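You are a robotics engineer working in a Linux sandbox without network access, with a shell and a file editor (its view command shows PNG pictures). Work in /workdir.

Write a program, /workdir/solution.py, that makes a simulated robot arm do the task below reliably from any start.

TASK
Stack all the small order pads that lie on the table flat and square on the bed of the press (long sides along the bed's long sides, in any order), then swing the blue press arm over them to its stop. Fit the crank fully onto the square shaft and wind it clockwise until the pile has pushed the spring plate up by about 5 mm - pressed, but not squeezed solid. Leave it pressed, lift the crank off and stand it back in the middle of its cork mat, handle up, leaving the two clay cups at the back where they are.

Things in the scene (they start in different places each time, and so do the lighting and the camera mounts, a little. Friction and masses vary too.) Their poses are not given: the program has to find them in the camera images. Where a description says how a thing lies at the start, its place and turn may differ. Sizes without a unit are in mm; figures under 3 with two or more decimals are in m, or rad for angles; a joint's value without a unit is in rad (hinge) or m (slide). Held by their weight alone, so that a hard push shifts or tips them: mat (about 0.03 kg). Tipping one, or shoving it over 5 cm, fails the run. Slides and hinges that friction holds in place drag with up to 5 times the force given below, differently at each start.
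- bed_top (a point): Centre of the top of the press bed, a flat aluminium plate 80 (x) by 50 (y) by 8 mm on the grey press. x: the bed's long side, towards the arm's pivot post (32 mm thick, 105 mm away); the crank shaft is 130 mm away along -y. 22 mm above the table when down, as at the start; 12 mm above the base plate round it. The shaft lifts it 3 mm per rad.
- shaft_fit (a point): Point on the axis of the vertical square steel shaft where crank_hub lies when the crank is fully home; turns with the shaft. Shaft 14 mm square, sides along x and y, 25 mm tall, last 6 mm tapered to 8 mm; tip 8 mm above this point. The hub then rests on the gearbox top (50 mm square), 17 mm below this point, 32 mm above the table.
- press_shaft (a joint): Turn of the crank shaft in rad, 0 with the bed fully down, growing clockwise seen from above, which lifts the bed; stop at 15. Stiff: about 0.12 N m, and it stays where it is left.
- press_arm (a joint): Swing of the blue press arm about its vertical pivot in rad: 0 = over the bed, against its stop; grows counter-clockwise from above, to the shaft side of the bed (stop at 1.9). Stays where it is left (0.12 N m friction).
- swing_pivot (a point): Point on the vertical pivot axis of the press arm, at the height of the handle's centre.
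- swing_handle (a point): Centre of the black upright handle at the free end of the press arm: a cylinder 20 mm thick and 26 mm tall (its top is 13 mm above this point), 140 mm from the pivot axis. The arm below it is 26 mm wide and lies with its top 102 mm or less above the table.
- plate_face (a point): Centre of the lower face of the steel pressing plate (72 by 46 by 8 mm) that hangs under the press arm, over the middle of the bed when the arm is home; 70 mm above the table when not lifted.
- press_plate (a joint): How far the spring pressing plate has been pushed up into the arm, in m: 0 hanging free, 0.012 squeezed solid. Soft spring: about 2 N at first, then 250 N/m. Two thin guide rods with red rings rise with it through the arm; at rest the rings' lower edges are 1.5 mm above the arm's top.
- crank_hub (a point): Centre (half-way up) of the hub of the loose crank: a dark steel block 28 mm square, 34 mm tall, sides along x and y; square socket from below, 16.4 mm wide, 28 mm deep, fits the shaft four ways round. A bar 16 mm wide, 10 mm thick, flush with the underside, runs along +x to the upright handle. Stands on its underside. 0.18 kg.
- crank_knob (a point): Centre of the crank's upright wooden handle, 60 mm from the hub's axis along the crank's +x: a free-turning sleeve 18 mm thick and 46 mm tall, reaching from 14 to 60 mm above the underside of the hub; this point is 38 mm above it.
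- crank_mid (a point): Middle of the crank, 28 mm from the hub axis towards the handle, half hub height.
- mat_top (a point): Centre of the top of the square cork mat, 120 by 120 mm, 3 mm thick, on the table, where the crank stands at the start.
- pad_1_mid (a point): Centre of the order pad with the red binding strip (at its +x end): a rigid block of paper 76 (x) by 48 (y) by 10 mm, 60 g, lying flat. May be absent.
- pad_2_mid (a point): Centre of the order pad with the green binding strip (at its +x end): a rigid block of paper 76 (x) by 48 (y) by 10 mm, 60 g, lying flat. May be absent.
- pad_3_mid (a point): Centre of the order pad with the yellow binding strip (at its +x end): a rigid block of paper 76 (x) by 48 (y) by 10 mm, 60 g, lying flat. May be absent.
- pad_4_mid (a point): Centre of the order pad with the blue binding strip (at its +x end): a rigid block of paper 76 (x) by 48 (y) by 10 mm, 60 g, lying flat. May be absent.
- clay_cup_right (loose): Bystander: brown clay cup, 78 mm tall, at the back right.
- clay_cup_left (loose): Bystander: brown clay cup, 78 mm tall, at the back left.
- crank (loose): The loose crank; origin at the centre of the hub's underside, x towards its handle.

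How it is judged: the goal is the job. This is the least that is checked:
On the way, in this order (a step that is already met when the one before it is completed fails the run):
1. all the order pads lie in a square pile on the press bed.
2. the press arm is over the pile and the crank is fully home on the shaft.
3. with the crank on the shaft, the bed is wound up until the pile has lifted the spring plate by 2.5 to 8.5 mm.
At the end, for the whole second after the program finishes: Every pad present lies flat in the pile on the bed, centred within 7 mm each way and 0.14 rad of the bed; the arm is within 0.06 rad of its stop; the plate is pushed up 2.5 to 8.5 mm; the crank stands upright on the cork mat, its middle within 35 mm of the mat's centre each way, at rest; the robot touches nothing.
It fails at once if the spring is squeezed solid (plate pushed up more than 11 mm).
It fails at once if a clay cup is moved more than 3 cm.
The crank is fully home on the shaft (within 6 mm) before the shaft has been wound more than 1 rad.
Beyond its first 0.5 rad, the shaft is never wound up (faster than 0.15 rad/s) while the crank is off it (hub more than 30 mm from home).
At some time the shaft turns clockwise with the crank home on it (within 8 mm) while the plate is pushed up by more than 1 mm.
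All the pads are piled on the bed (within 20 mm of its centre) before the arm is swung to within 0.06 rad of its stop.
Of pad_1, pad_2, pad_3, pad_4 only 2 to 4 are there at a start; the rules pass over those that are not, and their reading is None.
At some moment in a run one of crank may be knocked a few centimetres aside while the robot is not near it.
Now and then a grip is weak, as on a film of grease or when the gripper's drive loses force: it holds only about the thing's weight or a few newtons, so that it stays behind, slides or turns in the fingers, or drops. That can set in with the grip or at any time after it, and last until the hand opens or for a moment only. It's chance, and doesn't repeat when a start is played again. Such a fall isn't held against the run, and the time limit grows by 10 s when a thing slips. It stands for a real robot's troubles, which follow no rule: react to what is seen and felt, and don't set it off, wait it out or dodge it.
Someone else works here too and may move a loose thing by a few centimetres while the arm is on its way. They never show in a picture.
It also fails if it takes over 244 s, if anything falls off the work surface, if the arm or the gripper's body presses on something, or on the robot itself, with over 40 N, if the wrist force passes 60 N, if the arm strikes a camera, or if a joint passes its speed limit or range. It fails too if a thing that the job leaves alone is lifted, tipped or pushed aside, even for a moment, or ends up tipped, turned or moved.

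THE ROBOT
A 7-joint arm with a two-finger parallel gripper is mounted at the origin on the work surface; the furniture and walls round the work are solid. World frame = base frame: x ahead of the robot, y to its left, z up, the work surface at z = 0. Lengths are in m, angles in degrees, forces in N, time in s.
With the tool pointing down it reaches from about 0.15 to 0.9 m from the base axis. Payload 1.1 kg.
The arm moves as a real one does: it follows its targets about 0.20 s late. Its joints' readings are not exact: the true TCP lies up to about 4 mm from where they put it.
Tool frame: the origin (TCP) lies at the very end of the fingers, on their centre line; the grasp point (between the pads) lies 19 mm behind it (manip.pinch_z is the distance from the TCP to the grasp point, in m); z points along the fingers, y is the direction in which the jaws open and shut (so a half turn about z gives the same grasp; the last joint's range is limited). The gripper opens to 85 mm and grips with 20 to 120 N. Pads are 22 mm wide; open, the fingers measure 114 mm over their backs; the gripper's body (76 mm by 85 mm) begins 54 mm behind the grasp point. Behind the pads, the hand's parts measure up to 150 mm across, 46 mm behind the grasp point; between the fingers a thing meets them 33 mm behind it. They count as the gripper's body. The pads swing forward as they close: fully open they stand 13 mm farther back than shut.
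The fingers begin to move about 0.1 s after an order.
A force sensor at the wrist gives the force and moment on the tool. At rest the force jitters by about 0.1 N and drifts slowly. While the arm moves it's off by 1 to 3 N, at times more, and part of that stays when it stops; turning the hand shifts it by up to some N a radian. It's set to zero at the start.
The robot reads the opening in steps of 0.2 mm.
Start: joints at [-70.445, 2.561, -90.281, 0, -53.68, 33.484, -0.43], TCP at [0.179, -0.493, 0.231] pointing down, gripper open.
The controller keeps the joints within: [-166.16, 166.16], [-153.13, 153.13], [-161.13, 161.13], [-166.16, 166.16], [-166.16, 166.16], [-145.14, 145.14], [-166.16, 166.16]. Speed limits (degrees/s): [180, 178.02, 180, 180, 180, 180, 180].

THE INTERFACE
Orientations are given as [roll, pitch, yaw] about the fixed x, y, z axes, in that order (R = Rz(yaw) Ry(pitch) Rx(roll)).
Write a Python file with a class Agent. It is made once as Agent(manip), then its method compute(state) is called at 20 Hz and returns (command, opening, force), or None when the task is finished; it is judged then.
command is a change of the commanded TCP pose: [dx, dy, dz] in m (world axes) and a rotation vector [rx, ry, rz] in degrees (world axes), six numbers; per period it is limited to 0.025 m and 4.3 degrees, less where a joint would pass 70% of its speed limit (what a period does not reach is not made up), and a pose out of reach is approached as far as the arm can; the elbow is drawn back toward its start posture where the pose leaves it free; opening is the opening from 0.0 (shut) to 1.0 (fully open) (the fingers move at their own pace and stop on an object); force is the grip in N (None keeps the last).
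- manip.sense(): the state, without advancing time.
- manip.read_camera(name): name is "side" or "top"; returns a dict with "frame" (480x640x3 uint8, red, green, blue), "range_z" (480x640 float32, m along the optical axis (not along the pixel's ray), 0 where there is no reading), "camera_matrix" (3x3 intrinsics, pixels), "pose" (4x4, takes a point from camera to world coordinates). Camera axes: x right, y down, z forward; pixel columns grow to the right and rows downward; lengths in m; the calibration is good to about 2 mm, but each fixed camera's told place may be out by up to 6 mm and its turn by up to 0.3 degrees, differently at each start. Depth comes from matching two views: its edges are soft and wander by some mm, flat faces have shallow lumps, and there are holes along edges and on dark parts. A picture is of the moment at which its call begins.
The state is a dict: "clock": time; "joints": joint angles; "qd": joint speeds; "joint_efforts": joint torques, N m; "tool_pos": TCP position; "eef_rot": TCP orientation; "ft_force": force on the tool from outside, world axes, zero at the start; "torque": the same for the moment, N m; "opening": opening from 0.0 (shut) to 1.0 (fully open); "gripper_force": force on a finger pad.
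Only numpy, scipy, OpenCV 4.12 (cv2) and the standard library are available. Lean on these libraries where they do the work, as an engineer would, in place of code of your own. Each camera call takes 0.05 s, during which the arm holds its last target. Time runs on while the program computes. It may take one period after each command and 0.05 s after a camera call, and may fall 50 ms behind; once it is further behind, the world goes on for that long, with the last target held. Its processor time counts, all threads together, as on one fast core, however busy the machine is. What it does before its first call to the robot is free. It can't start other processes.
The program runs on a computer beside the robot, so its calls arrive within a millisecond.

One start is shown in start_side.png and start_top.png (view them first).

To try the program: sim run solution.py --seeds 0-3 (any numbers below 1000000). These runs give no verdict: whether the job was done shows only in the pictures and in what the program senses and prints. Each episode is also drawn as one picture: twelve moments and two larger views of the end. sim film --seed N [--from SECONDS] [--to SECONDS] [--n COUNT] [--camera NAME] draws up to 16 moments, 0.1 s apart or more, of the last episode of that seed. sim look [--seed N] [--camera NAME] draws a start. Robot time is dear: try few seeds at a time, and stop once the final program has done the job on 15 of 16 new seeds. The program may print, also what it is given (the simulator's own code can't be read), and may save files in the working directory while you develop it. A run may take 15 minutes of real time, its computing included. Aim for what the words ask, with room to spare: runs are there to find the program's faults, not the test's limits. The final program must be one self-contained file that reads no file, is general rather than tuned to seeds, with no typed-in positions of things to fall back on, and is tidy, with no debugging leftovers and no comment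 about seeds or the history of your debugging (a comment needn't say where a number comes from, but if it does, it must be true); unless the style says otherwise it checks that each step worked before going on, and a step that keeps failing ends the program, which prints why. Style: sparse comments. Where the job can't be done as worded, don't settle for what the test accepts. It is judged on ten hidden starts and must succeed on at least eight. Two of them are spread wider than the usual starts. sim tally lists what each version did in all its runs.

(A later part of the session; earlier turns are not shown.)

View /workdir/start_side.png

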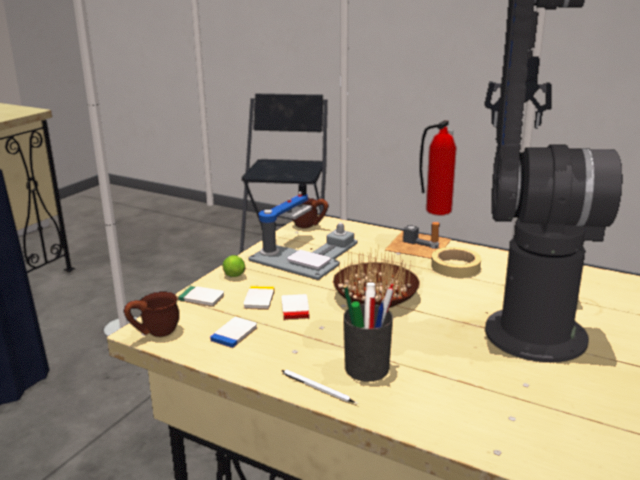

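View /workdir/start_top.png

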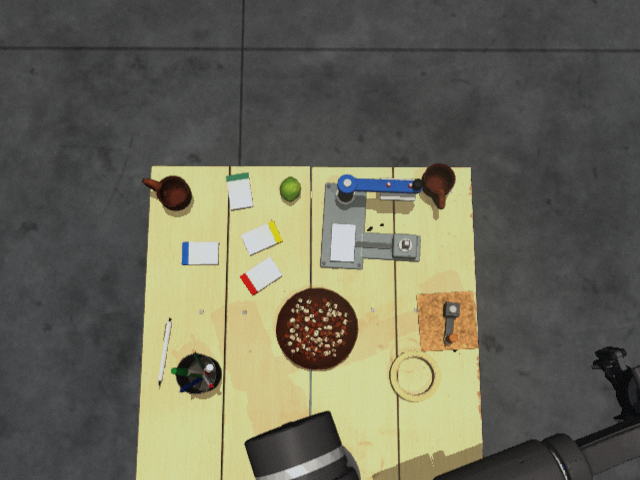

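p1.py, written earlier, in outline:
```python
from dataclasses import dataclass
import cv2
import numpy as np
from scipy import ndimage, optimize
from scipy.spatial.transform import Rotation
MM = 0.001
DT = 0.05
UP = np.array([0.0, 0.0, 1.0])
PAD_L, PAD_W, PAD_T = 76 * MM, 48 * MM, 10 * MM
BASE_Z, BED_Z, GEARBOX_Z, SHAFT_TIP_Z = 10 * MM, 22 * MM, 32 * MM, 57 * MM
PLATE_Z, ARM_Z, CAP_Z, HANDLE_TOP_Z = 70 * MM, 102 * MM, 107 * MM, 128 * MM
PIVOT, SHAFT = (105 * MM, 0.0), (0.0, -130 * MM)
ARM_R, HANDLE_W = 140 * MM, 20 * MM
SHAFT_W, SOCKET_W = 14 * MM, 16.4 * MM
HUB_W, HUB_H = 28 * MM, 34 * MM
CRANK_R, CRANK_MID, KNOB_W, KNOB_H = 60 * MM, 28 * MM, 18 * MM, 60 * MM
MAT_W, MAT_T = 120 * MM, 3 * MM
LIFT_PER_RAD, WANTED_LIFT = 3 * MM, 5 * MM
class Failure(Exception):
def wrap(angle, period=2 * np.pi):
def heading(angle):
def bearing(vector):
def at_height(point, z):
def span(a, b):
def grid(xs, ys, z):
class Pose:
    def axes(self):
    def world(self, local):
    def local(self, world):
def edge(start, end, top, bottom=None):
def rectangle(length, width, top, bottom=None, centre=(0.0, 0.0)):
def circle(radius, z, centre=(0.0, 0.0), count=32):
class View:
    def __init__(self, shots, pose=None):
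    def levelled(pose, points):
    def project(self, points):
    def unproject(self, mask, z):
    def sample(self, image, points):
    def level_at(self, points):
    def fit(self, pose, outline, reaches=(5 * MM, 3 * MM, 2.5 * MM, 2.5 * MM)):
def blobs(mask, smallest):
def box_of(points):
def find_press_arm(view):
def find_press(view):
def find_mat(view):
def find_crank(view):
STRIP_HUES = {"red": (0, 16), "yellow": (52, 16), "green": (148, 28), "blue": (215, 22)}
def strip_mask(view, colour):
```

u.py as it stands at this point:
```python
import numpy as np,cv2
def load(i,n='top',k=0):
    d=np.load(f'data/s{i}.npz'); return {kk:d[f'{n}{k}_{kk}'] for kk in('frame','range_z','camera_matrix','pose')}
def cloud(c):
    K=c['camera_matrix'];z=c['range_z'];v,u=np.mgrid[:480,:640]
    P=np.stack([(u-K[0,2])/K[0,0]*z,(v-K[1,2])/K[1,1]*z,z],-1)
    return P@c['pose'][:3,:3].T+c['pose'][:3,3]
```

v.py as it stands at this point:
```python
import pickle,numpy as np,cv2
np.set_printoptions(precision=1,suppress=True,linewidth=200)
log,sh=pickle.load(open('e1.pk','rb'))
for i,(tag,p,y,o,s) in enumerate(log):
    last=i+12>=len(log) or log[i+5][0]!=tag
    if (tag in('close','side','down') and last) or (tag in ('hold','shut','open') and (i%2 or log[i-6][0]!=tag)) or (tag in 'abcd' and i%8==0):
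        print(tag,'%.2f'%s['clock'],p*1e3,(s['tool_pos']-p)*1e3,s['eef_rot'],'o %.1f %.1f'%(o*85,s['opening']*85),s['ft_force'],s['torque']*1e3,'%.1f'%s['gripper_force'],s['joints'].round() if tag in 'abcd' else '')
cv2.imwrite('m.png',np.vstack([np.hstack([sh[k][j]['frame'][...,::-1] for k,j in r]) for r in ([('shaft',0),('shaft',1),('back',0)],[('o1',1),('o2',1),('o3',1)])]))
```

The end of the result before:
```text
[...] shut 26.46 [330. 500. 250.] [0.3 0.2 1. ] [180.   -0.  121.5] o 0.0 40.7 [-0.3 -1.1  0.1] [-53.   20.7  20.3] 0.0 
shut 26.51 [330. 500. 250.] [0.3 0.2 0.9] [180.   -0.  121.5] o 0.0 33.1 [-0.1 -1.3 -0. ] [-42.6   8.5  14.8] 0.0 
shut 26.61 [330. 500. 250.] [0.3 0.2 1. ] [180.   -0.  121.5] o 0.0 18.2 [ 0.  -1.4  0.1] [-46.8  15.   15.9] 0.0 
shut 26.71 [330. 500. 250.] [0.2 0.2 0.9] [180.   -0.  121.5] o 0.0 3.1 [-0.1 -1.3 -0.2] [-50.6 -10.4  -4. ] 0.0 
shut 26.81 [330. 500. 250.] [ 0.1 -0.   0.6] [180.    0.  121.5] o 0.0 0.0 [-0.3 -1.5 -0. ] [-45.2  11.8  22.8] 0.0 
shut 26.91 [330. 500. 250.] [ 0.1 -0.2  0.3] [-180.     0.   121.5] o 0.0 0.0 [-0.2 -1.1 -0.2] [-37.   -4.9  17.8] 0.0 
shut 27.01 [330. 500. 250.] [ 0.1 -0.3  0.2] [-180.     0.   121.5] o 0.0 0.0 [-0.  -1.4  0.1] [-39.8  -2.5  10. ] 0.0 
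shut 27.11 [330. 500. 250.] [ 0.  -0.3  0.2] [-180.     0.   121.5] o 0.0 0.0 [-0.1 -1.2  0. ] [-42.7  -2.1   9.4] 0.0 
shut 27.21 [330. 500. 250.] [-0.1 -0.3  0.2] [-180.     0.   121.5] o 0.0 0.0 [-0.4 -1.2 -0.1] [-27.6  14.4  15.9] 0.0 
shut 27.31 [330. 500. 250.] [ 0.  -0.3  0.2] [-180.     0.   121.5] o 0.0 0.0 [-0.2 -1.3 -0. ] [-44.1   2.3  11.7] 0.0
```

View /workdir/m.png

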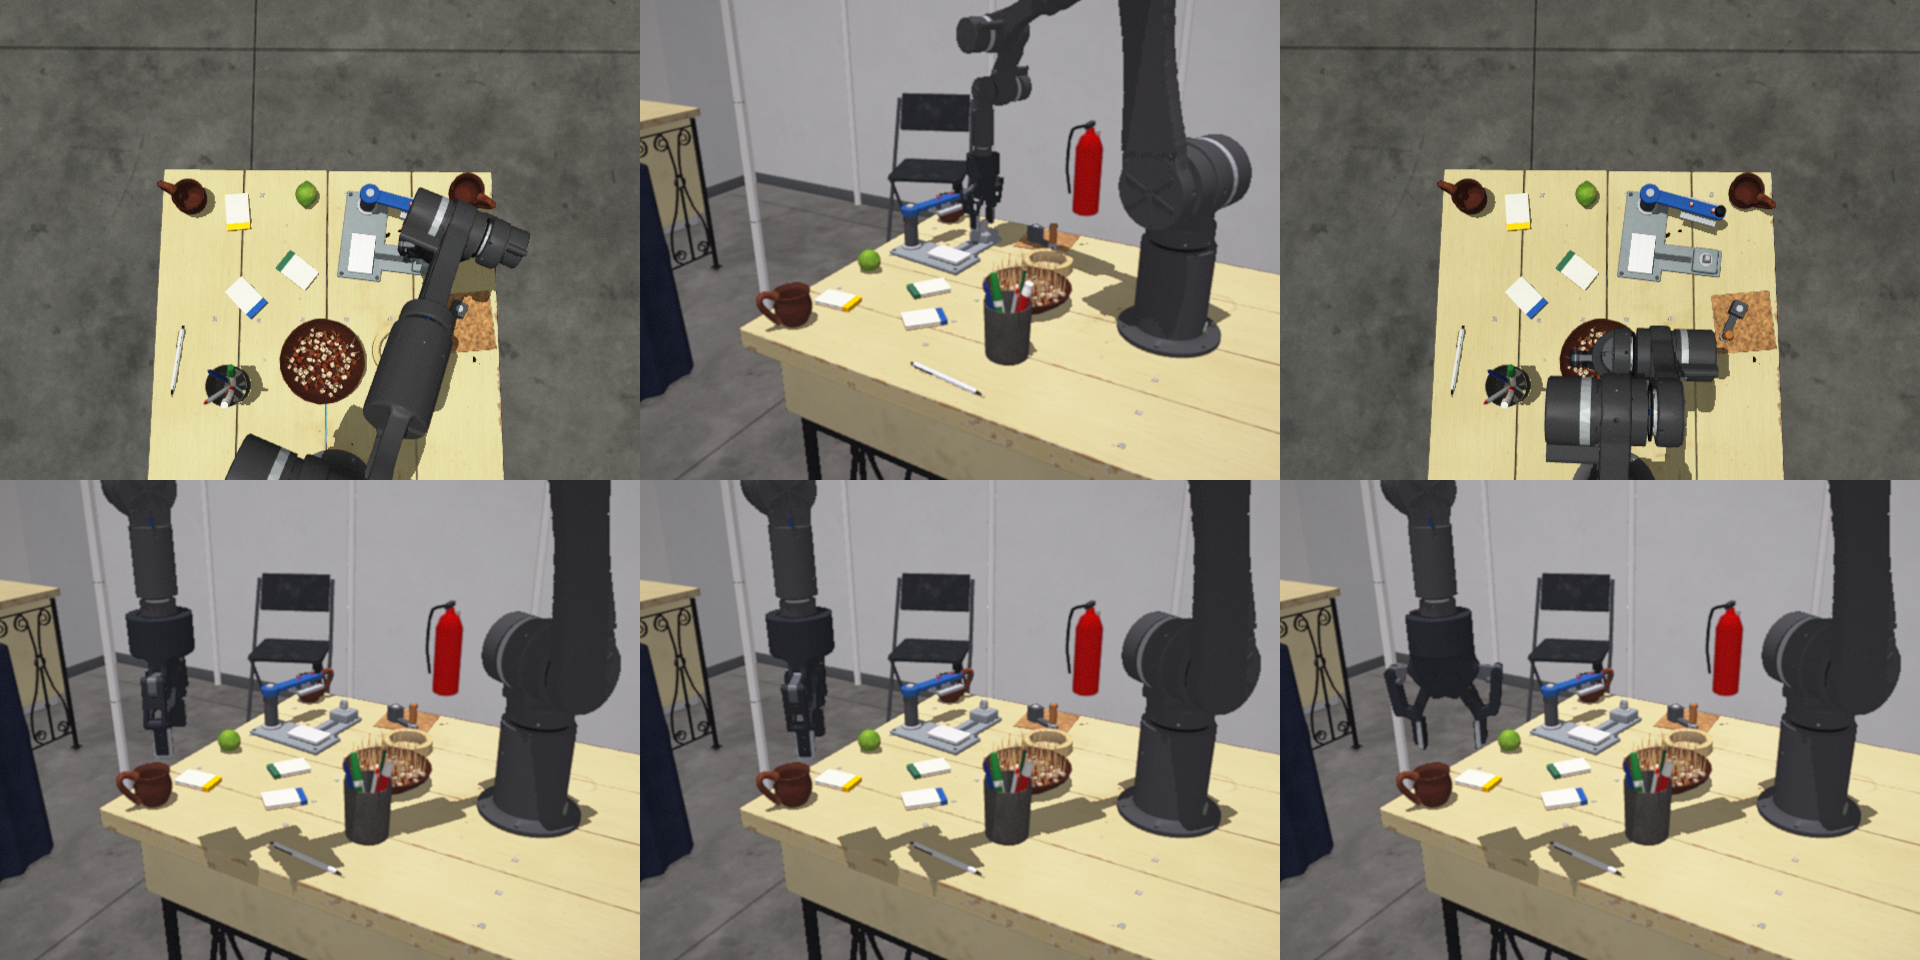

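```bash
cd /workdir; cat > v.py <<'E'
import pickle
from p1 import *
from u import load
log,sh=pickle.load(open('e1.pk','rb'))
ims=[]
for k in('o3','o4'):
    v=View([sh[k][1]])
    P=Pose(np.array([.33,.5,.25]),.55+np.pi/2)
    Y,Z=np.meshgrid(np.arange(-.1,.1,.00025),np.arange(.18,-.02,-.00025))
    im=v.sample(v.rgb,P.world(np.stack([0*Y,Y,Z],-1)))[...,::-1]
    im=(255*(im/255).clip(0,1)**.6).astype(np.uint8).copy()
    for i in range(0,800,80): im[i]=(0,0,255);im[:,i]=(0,0,255)
    ims.append(im)
v=View([load(3)]);h=cv2.applyColorMap(np.clip(np.nan_to_num(v.height)/.16*255,0,255).astype(np.uint8),cv2.COLORMAP_TURBO);h[np.isnan(v.height)]=0
ims.append(cv2.resize(h[200:400,190:390],(800,800),interpolation=0))
cv2.imwrite('m.png',np.hstack(ims))
E
python3 v.py
```

View /workdir/m.png

View /workdir/m2.png

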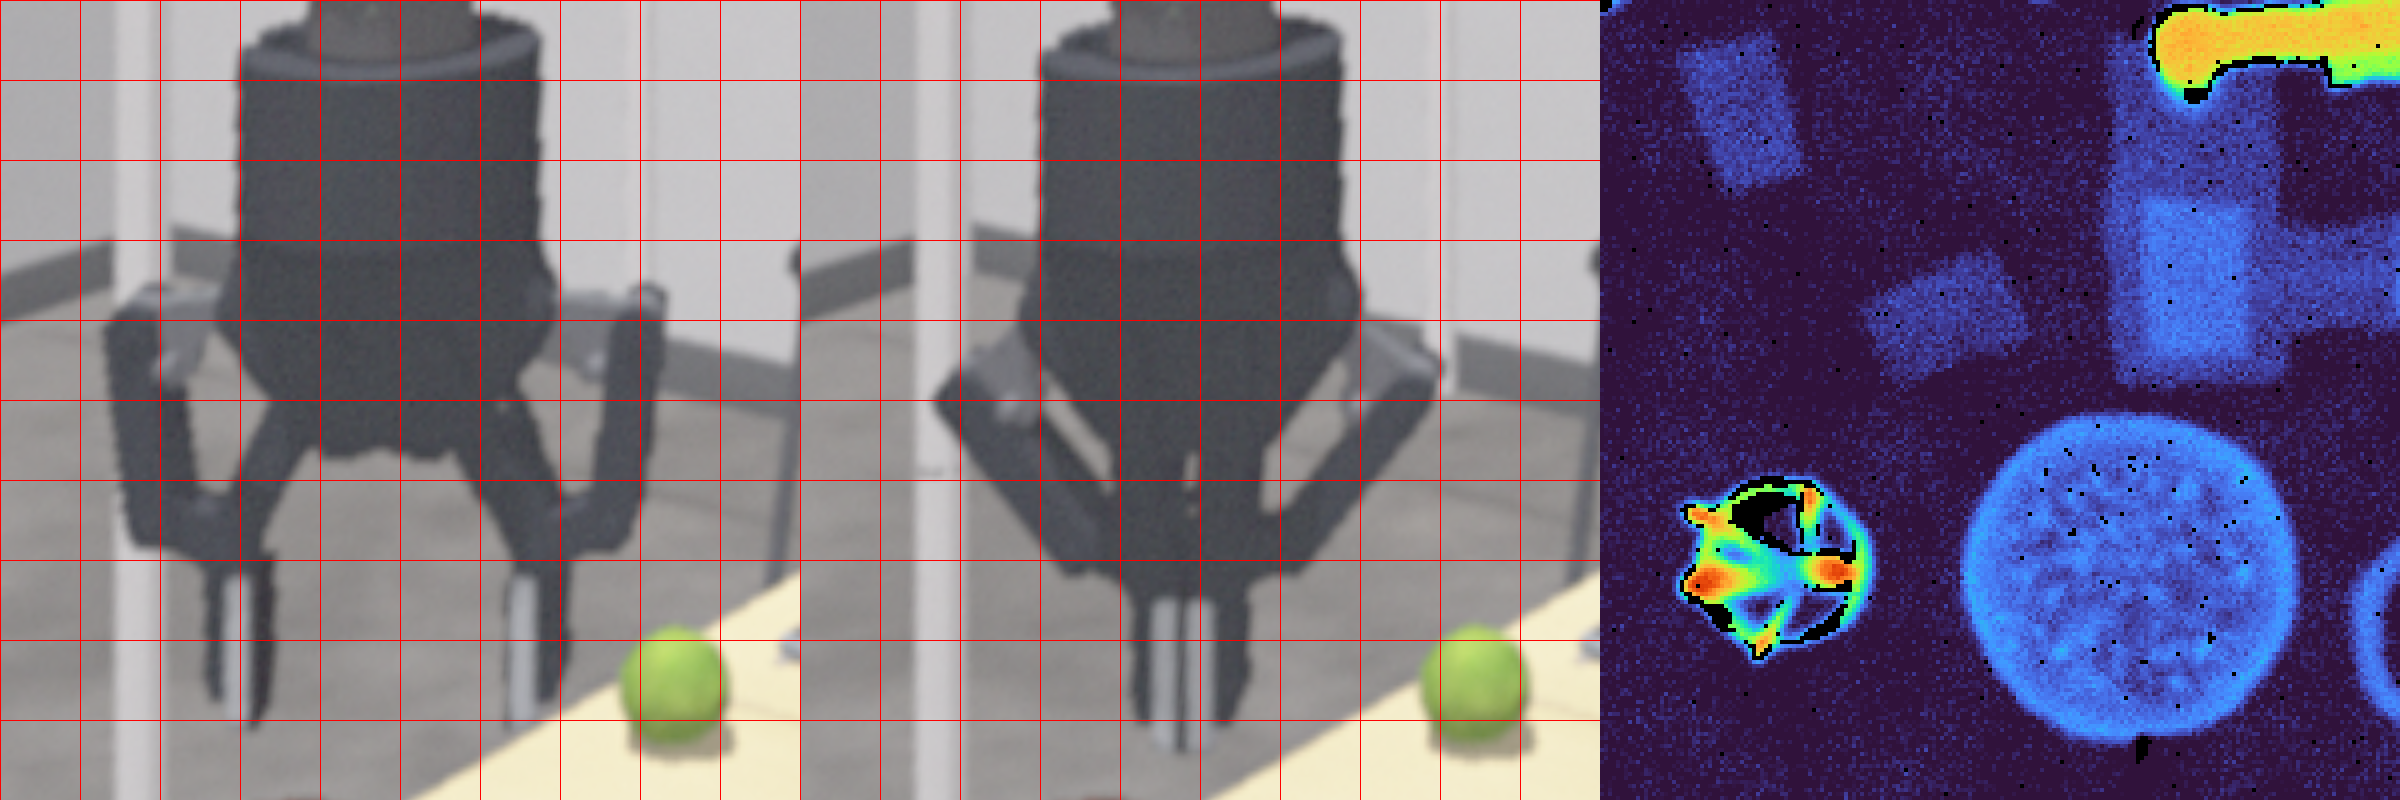

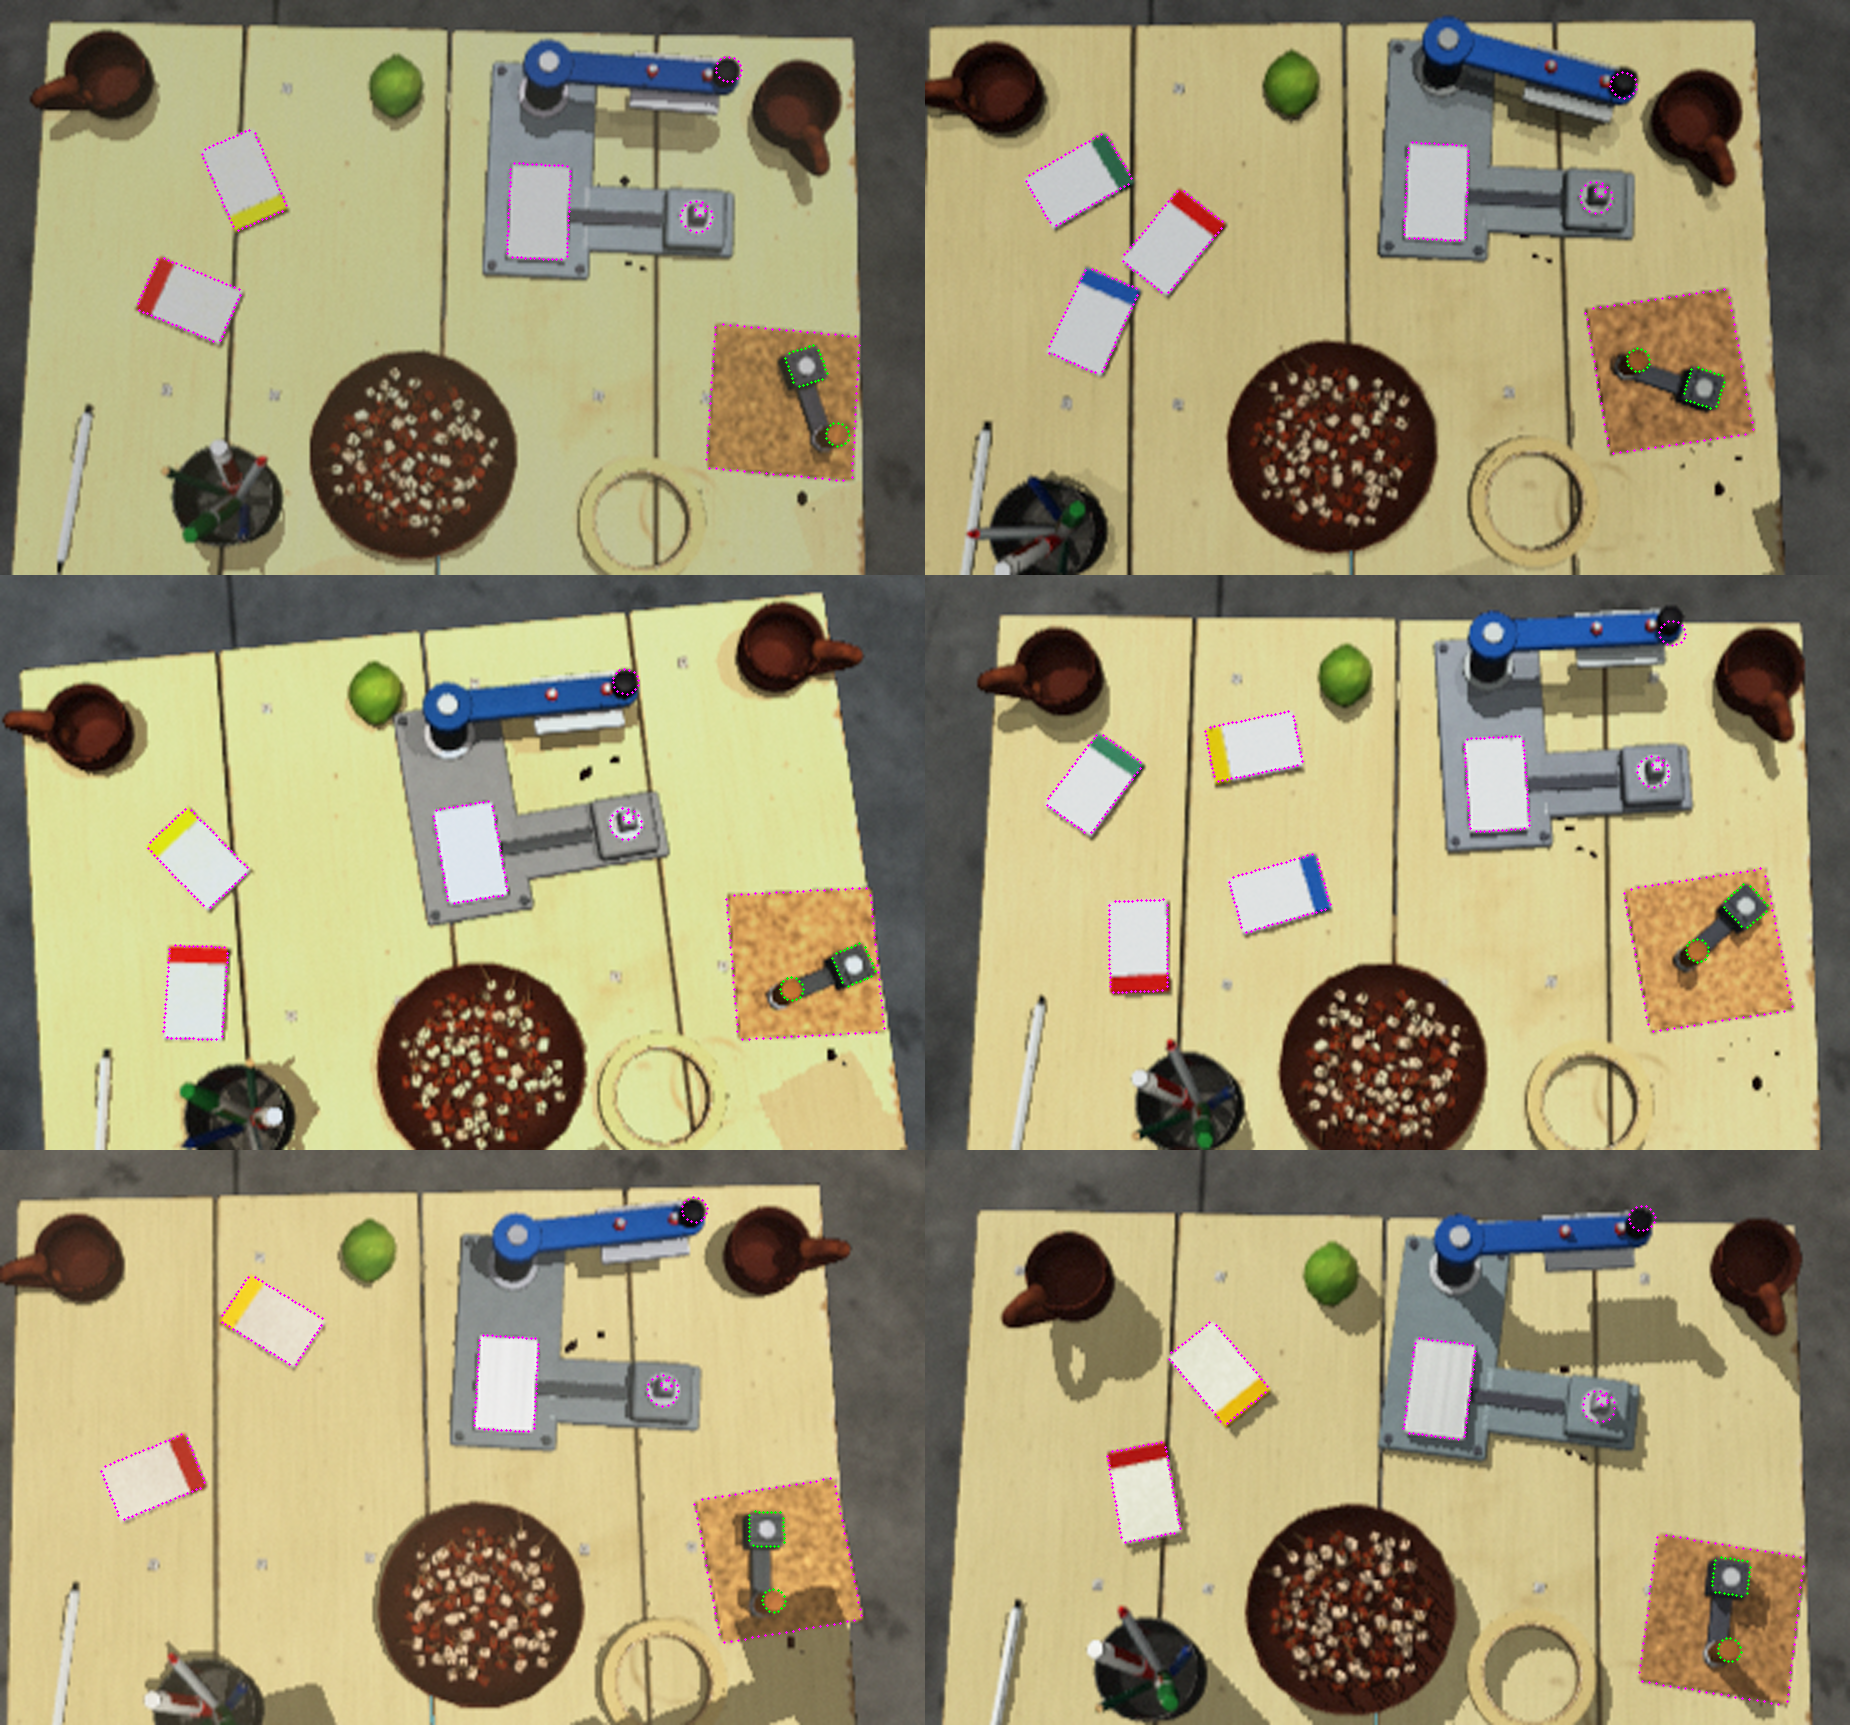

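```bash
cd /workdir; cat > v.py <<'E'
from p1 import *
from u import load
for i in range(12):
    v=View([load(i,k=k) for k in range(4)]);pr=find_press(v);sh=pr.world([*SHAFT,0])
    h,s,val=cv2.split(v.hsv);m=(abs(wrap(h-8,360))<15)&(s>.4)&(v.height>.03)&(v.cloud[...,0]>.47)&(v.cloud[...,1]<-.15)
    P=v.cloud[m];d=np.hypot(*(P-sh)[:,:2].T);j=np.argsort(d)[2]
    Q=v.unproject(m,.07);
    sv=View([load(i,'side',k=k) for k in range(4)]);c=sv.cloud.reshape(-1,3);c=c[(c[:,0]>.5)&(c[:,0]<.7)&(c[:,1]>.26)&(c[:,1]<.4)]
    b=sv.cloud.reshape(-1,3);b=b[np.hypot(b[:,0]-.31,b[:,1]-.0)<.06]
    print(i,np.round(d[j]*1e3),np.round(P[j,2]*1e3),np.round(np.hypot(*(Q-sh)[:,:2].T).min()*1e3),np.round(np.percentile(P[:,2],[50,80,99.5])*1e3),'side cup',np.round(np.percentile(c[:,2],99.8)*1e3),'bowl',np.round(np.percentile(b[:,2],99.5)*1e3))
E
python3 v.py
```

```text
0 82.0 102.0 90.0 [ 47.  57. 104.] side cup 72.0 bowl 59.0
1 153.0 38.0 142.0 [47. 57. 74.] side cup 72.0 bowl 61.0
2 121.0 33.0 109.0 [ 48.  57. 108.] side cup 71.0 bowl 79.0
3 174.0 44.0 163.0 [47. 55. 75.] side cup 73.0 bowl 62.0
4 106.0 39.0 94.0 [ 46.  57. 109.] side cup 73.0 bowl 65.0
5 104.0 106.0 113.0 [ 47.  56. 102.] side cup 72.0 bowl 56.0
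6 96.0 110.0 88.0 [ 54.  69. 108.] side cup 75.0 bowl 75.0
7 73.0 37.0 61.0 [ 48.  57. 106.] side cup 74.0 bowl 52.0
8 165.0 43.0 153.0 [47. 55. 74.] side cup 73.0 bowl 75.0
9 89.0 36.0 77.0 [ 47.  56. 106.] side cup 73.0 bowl 71.0
10 118.0 43.0 106.0 [48. 55. 79.] side cup 73.0 bowl 69.0
11 125.0 108.0 130.0 [ 46.  55. 105.] side cup 74.0 bowl 63.0
```

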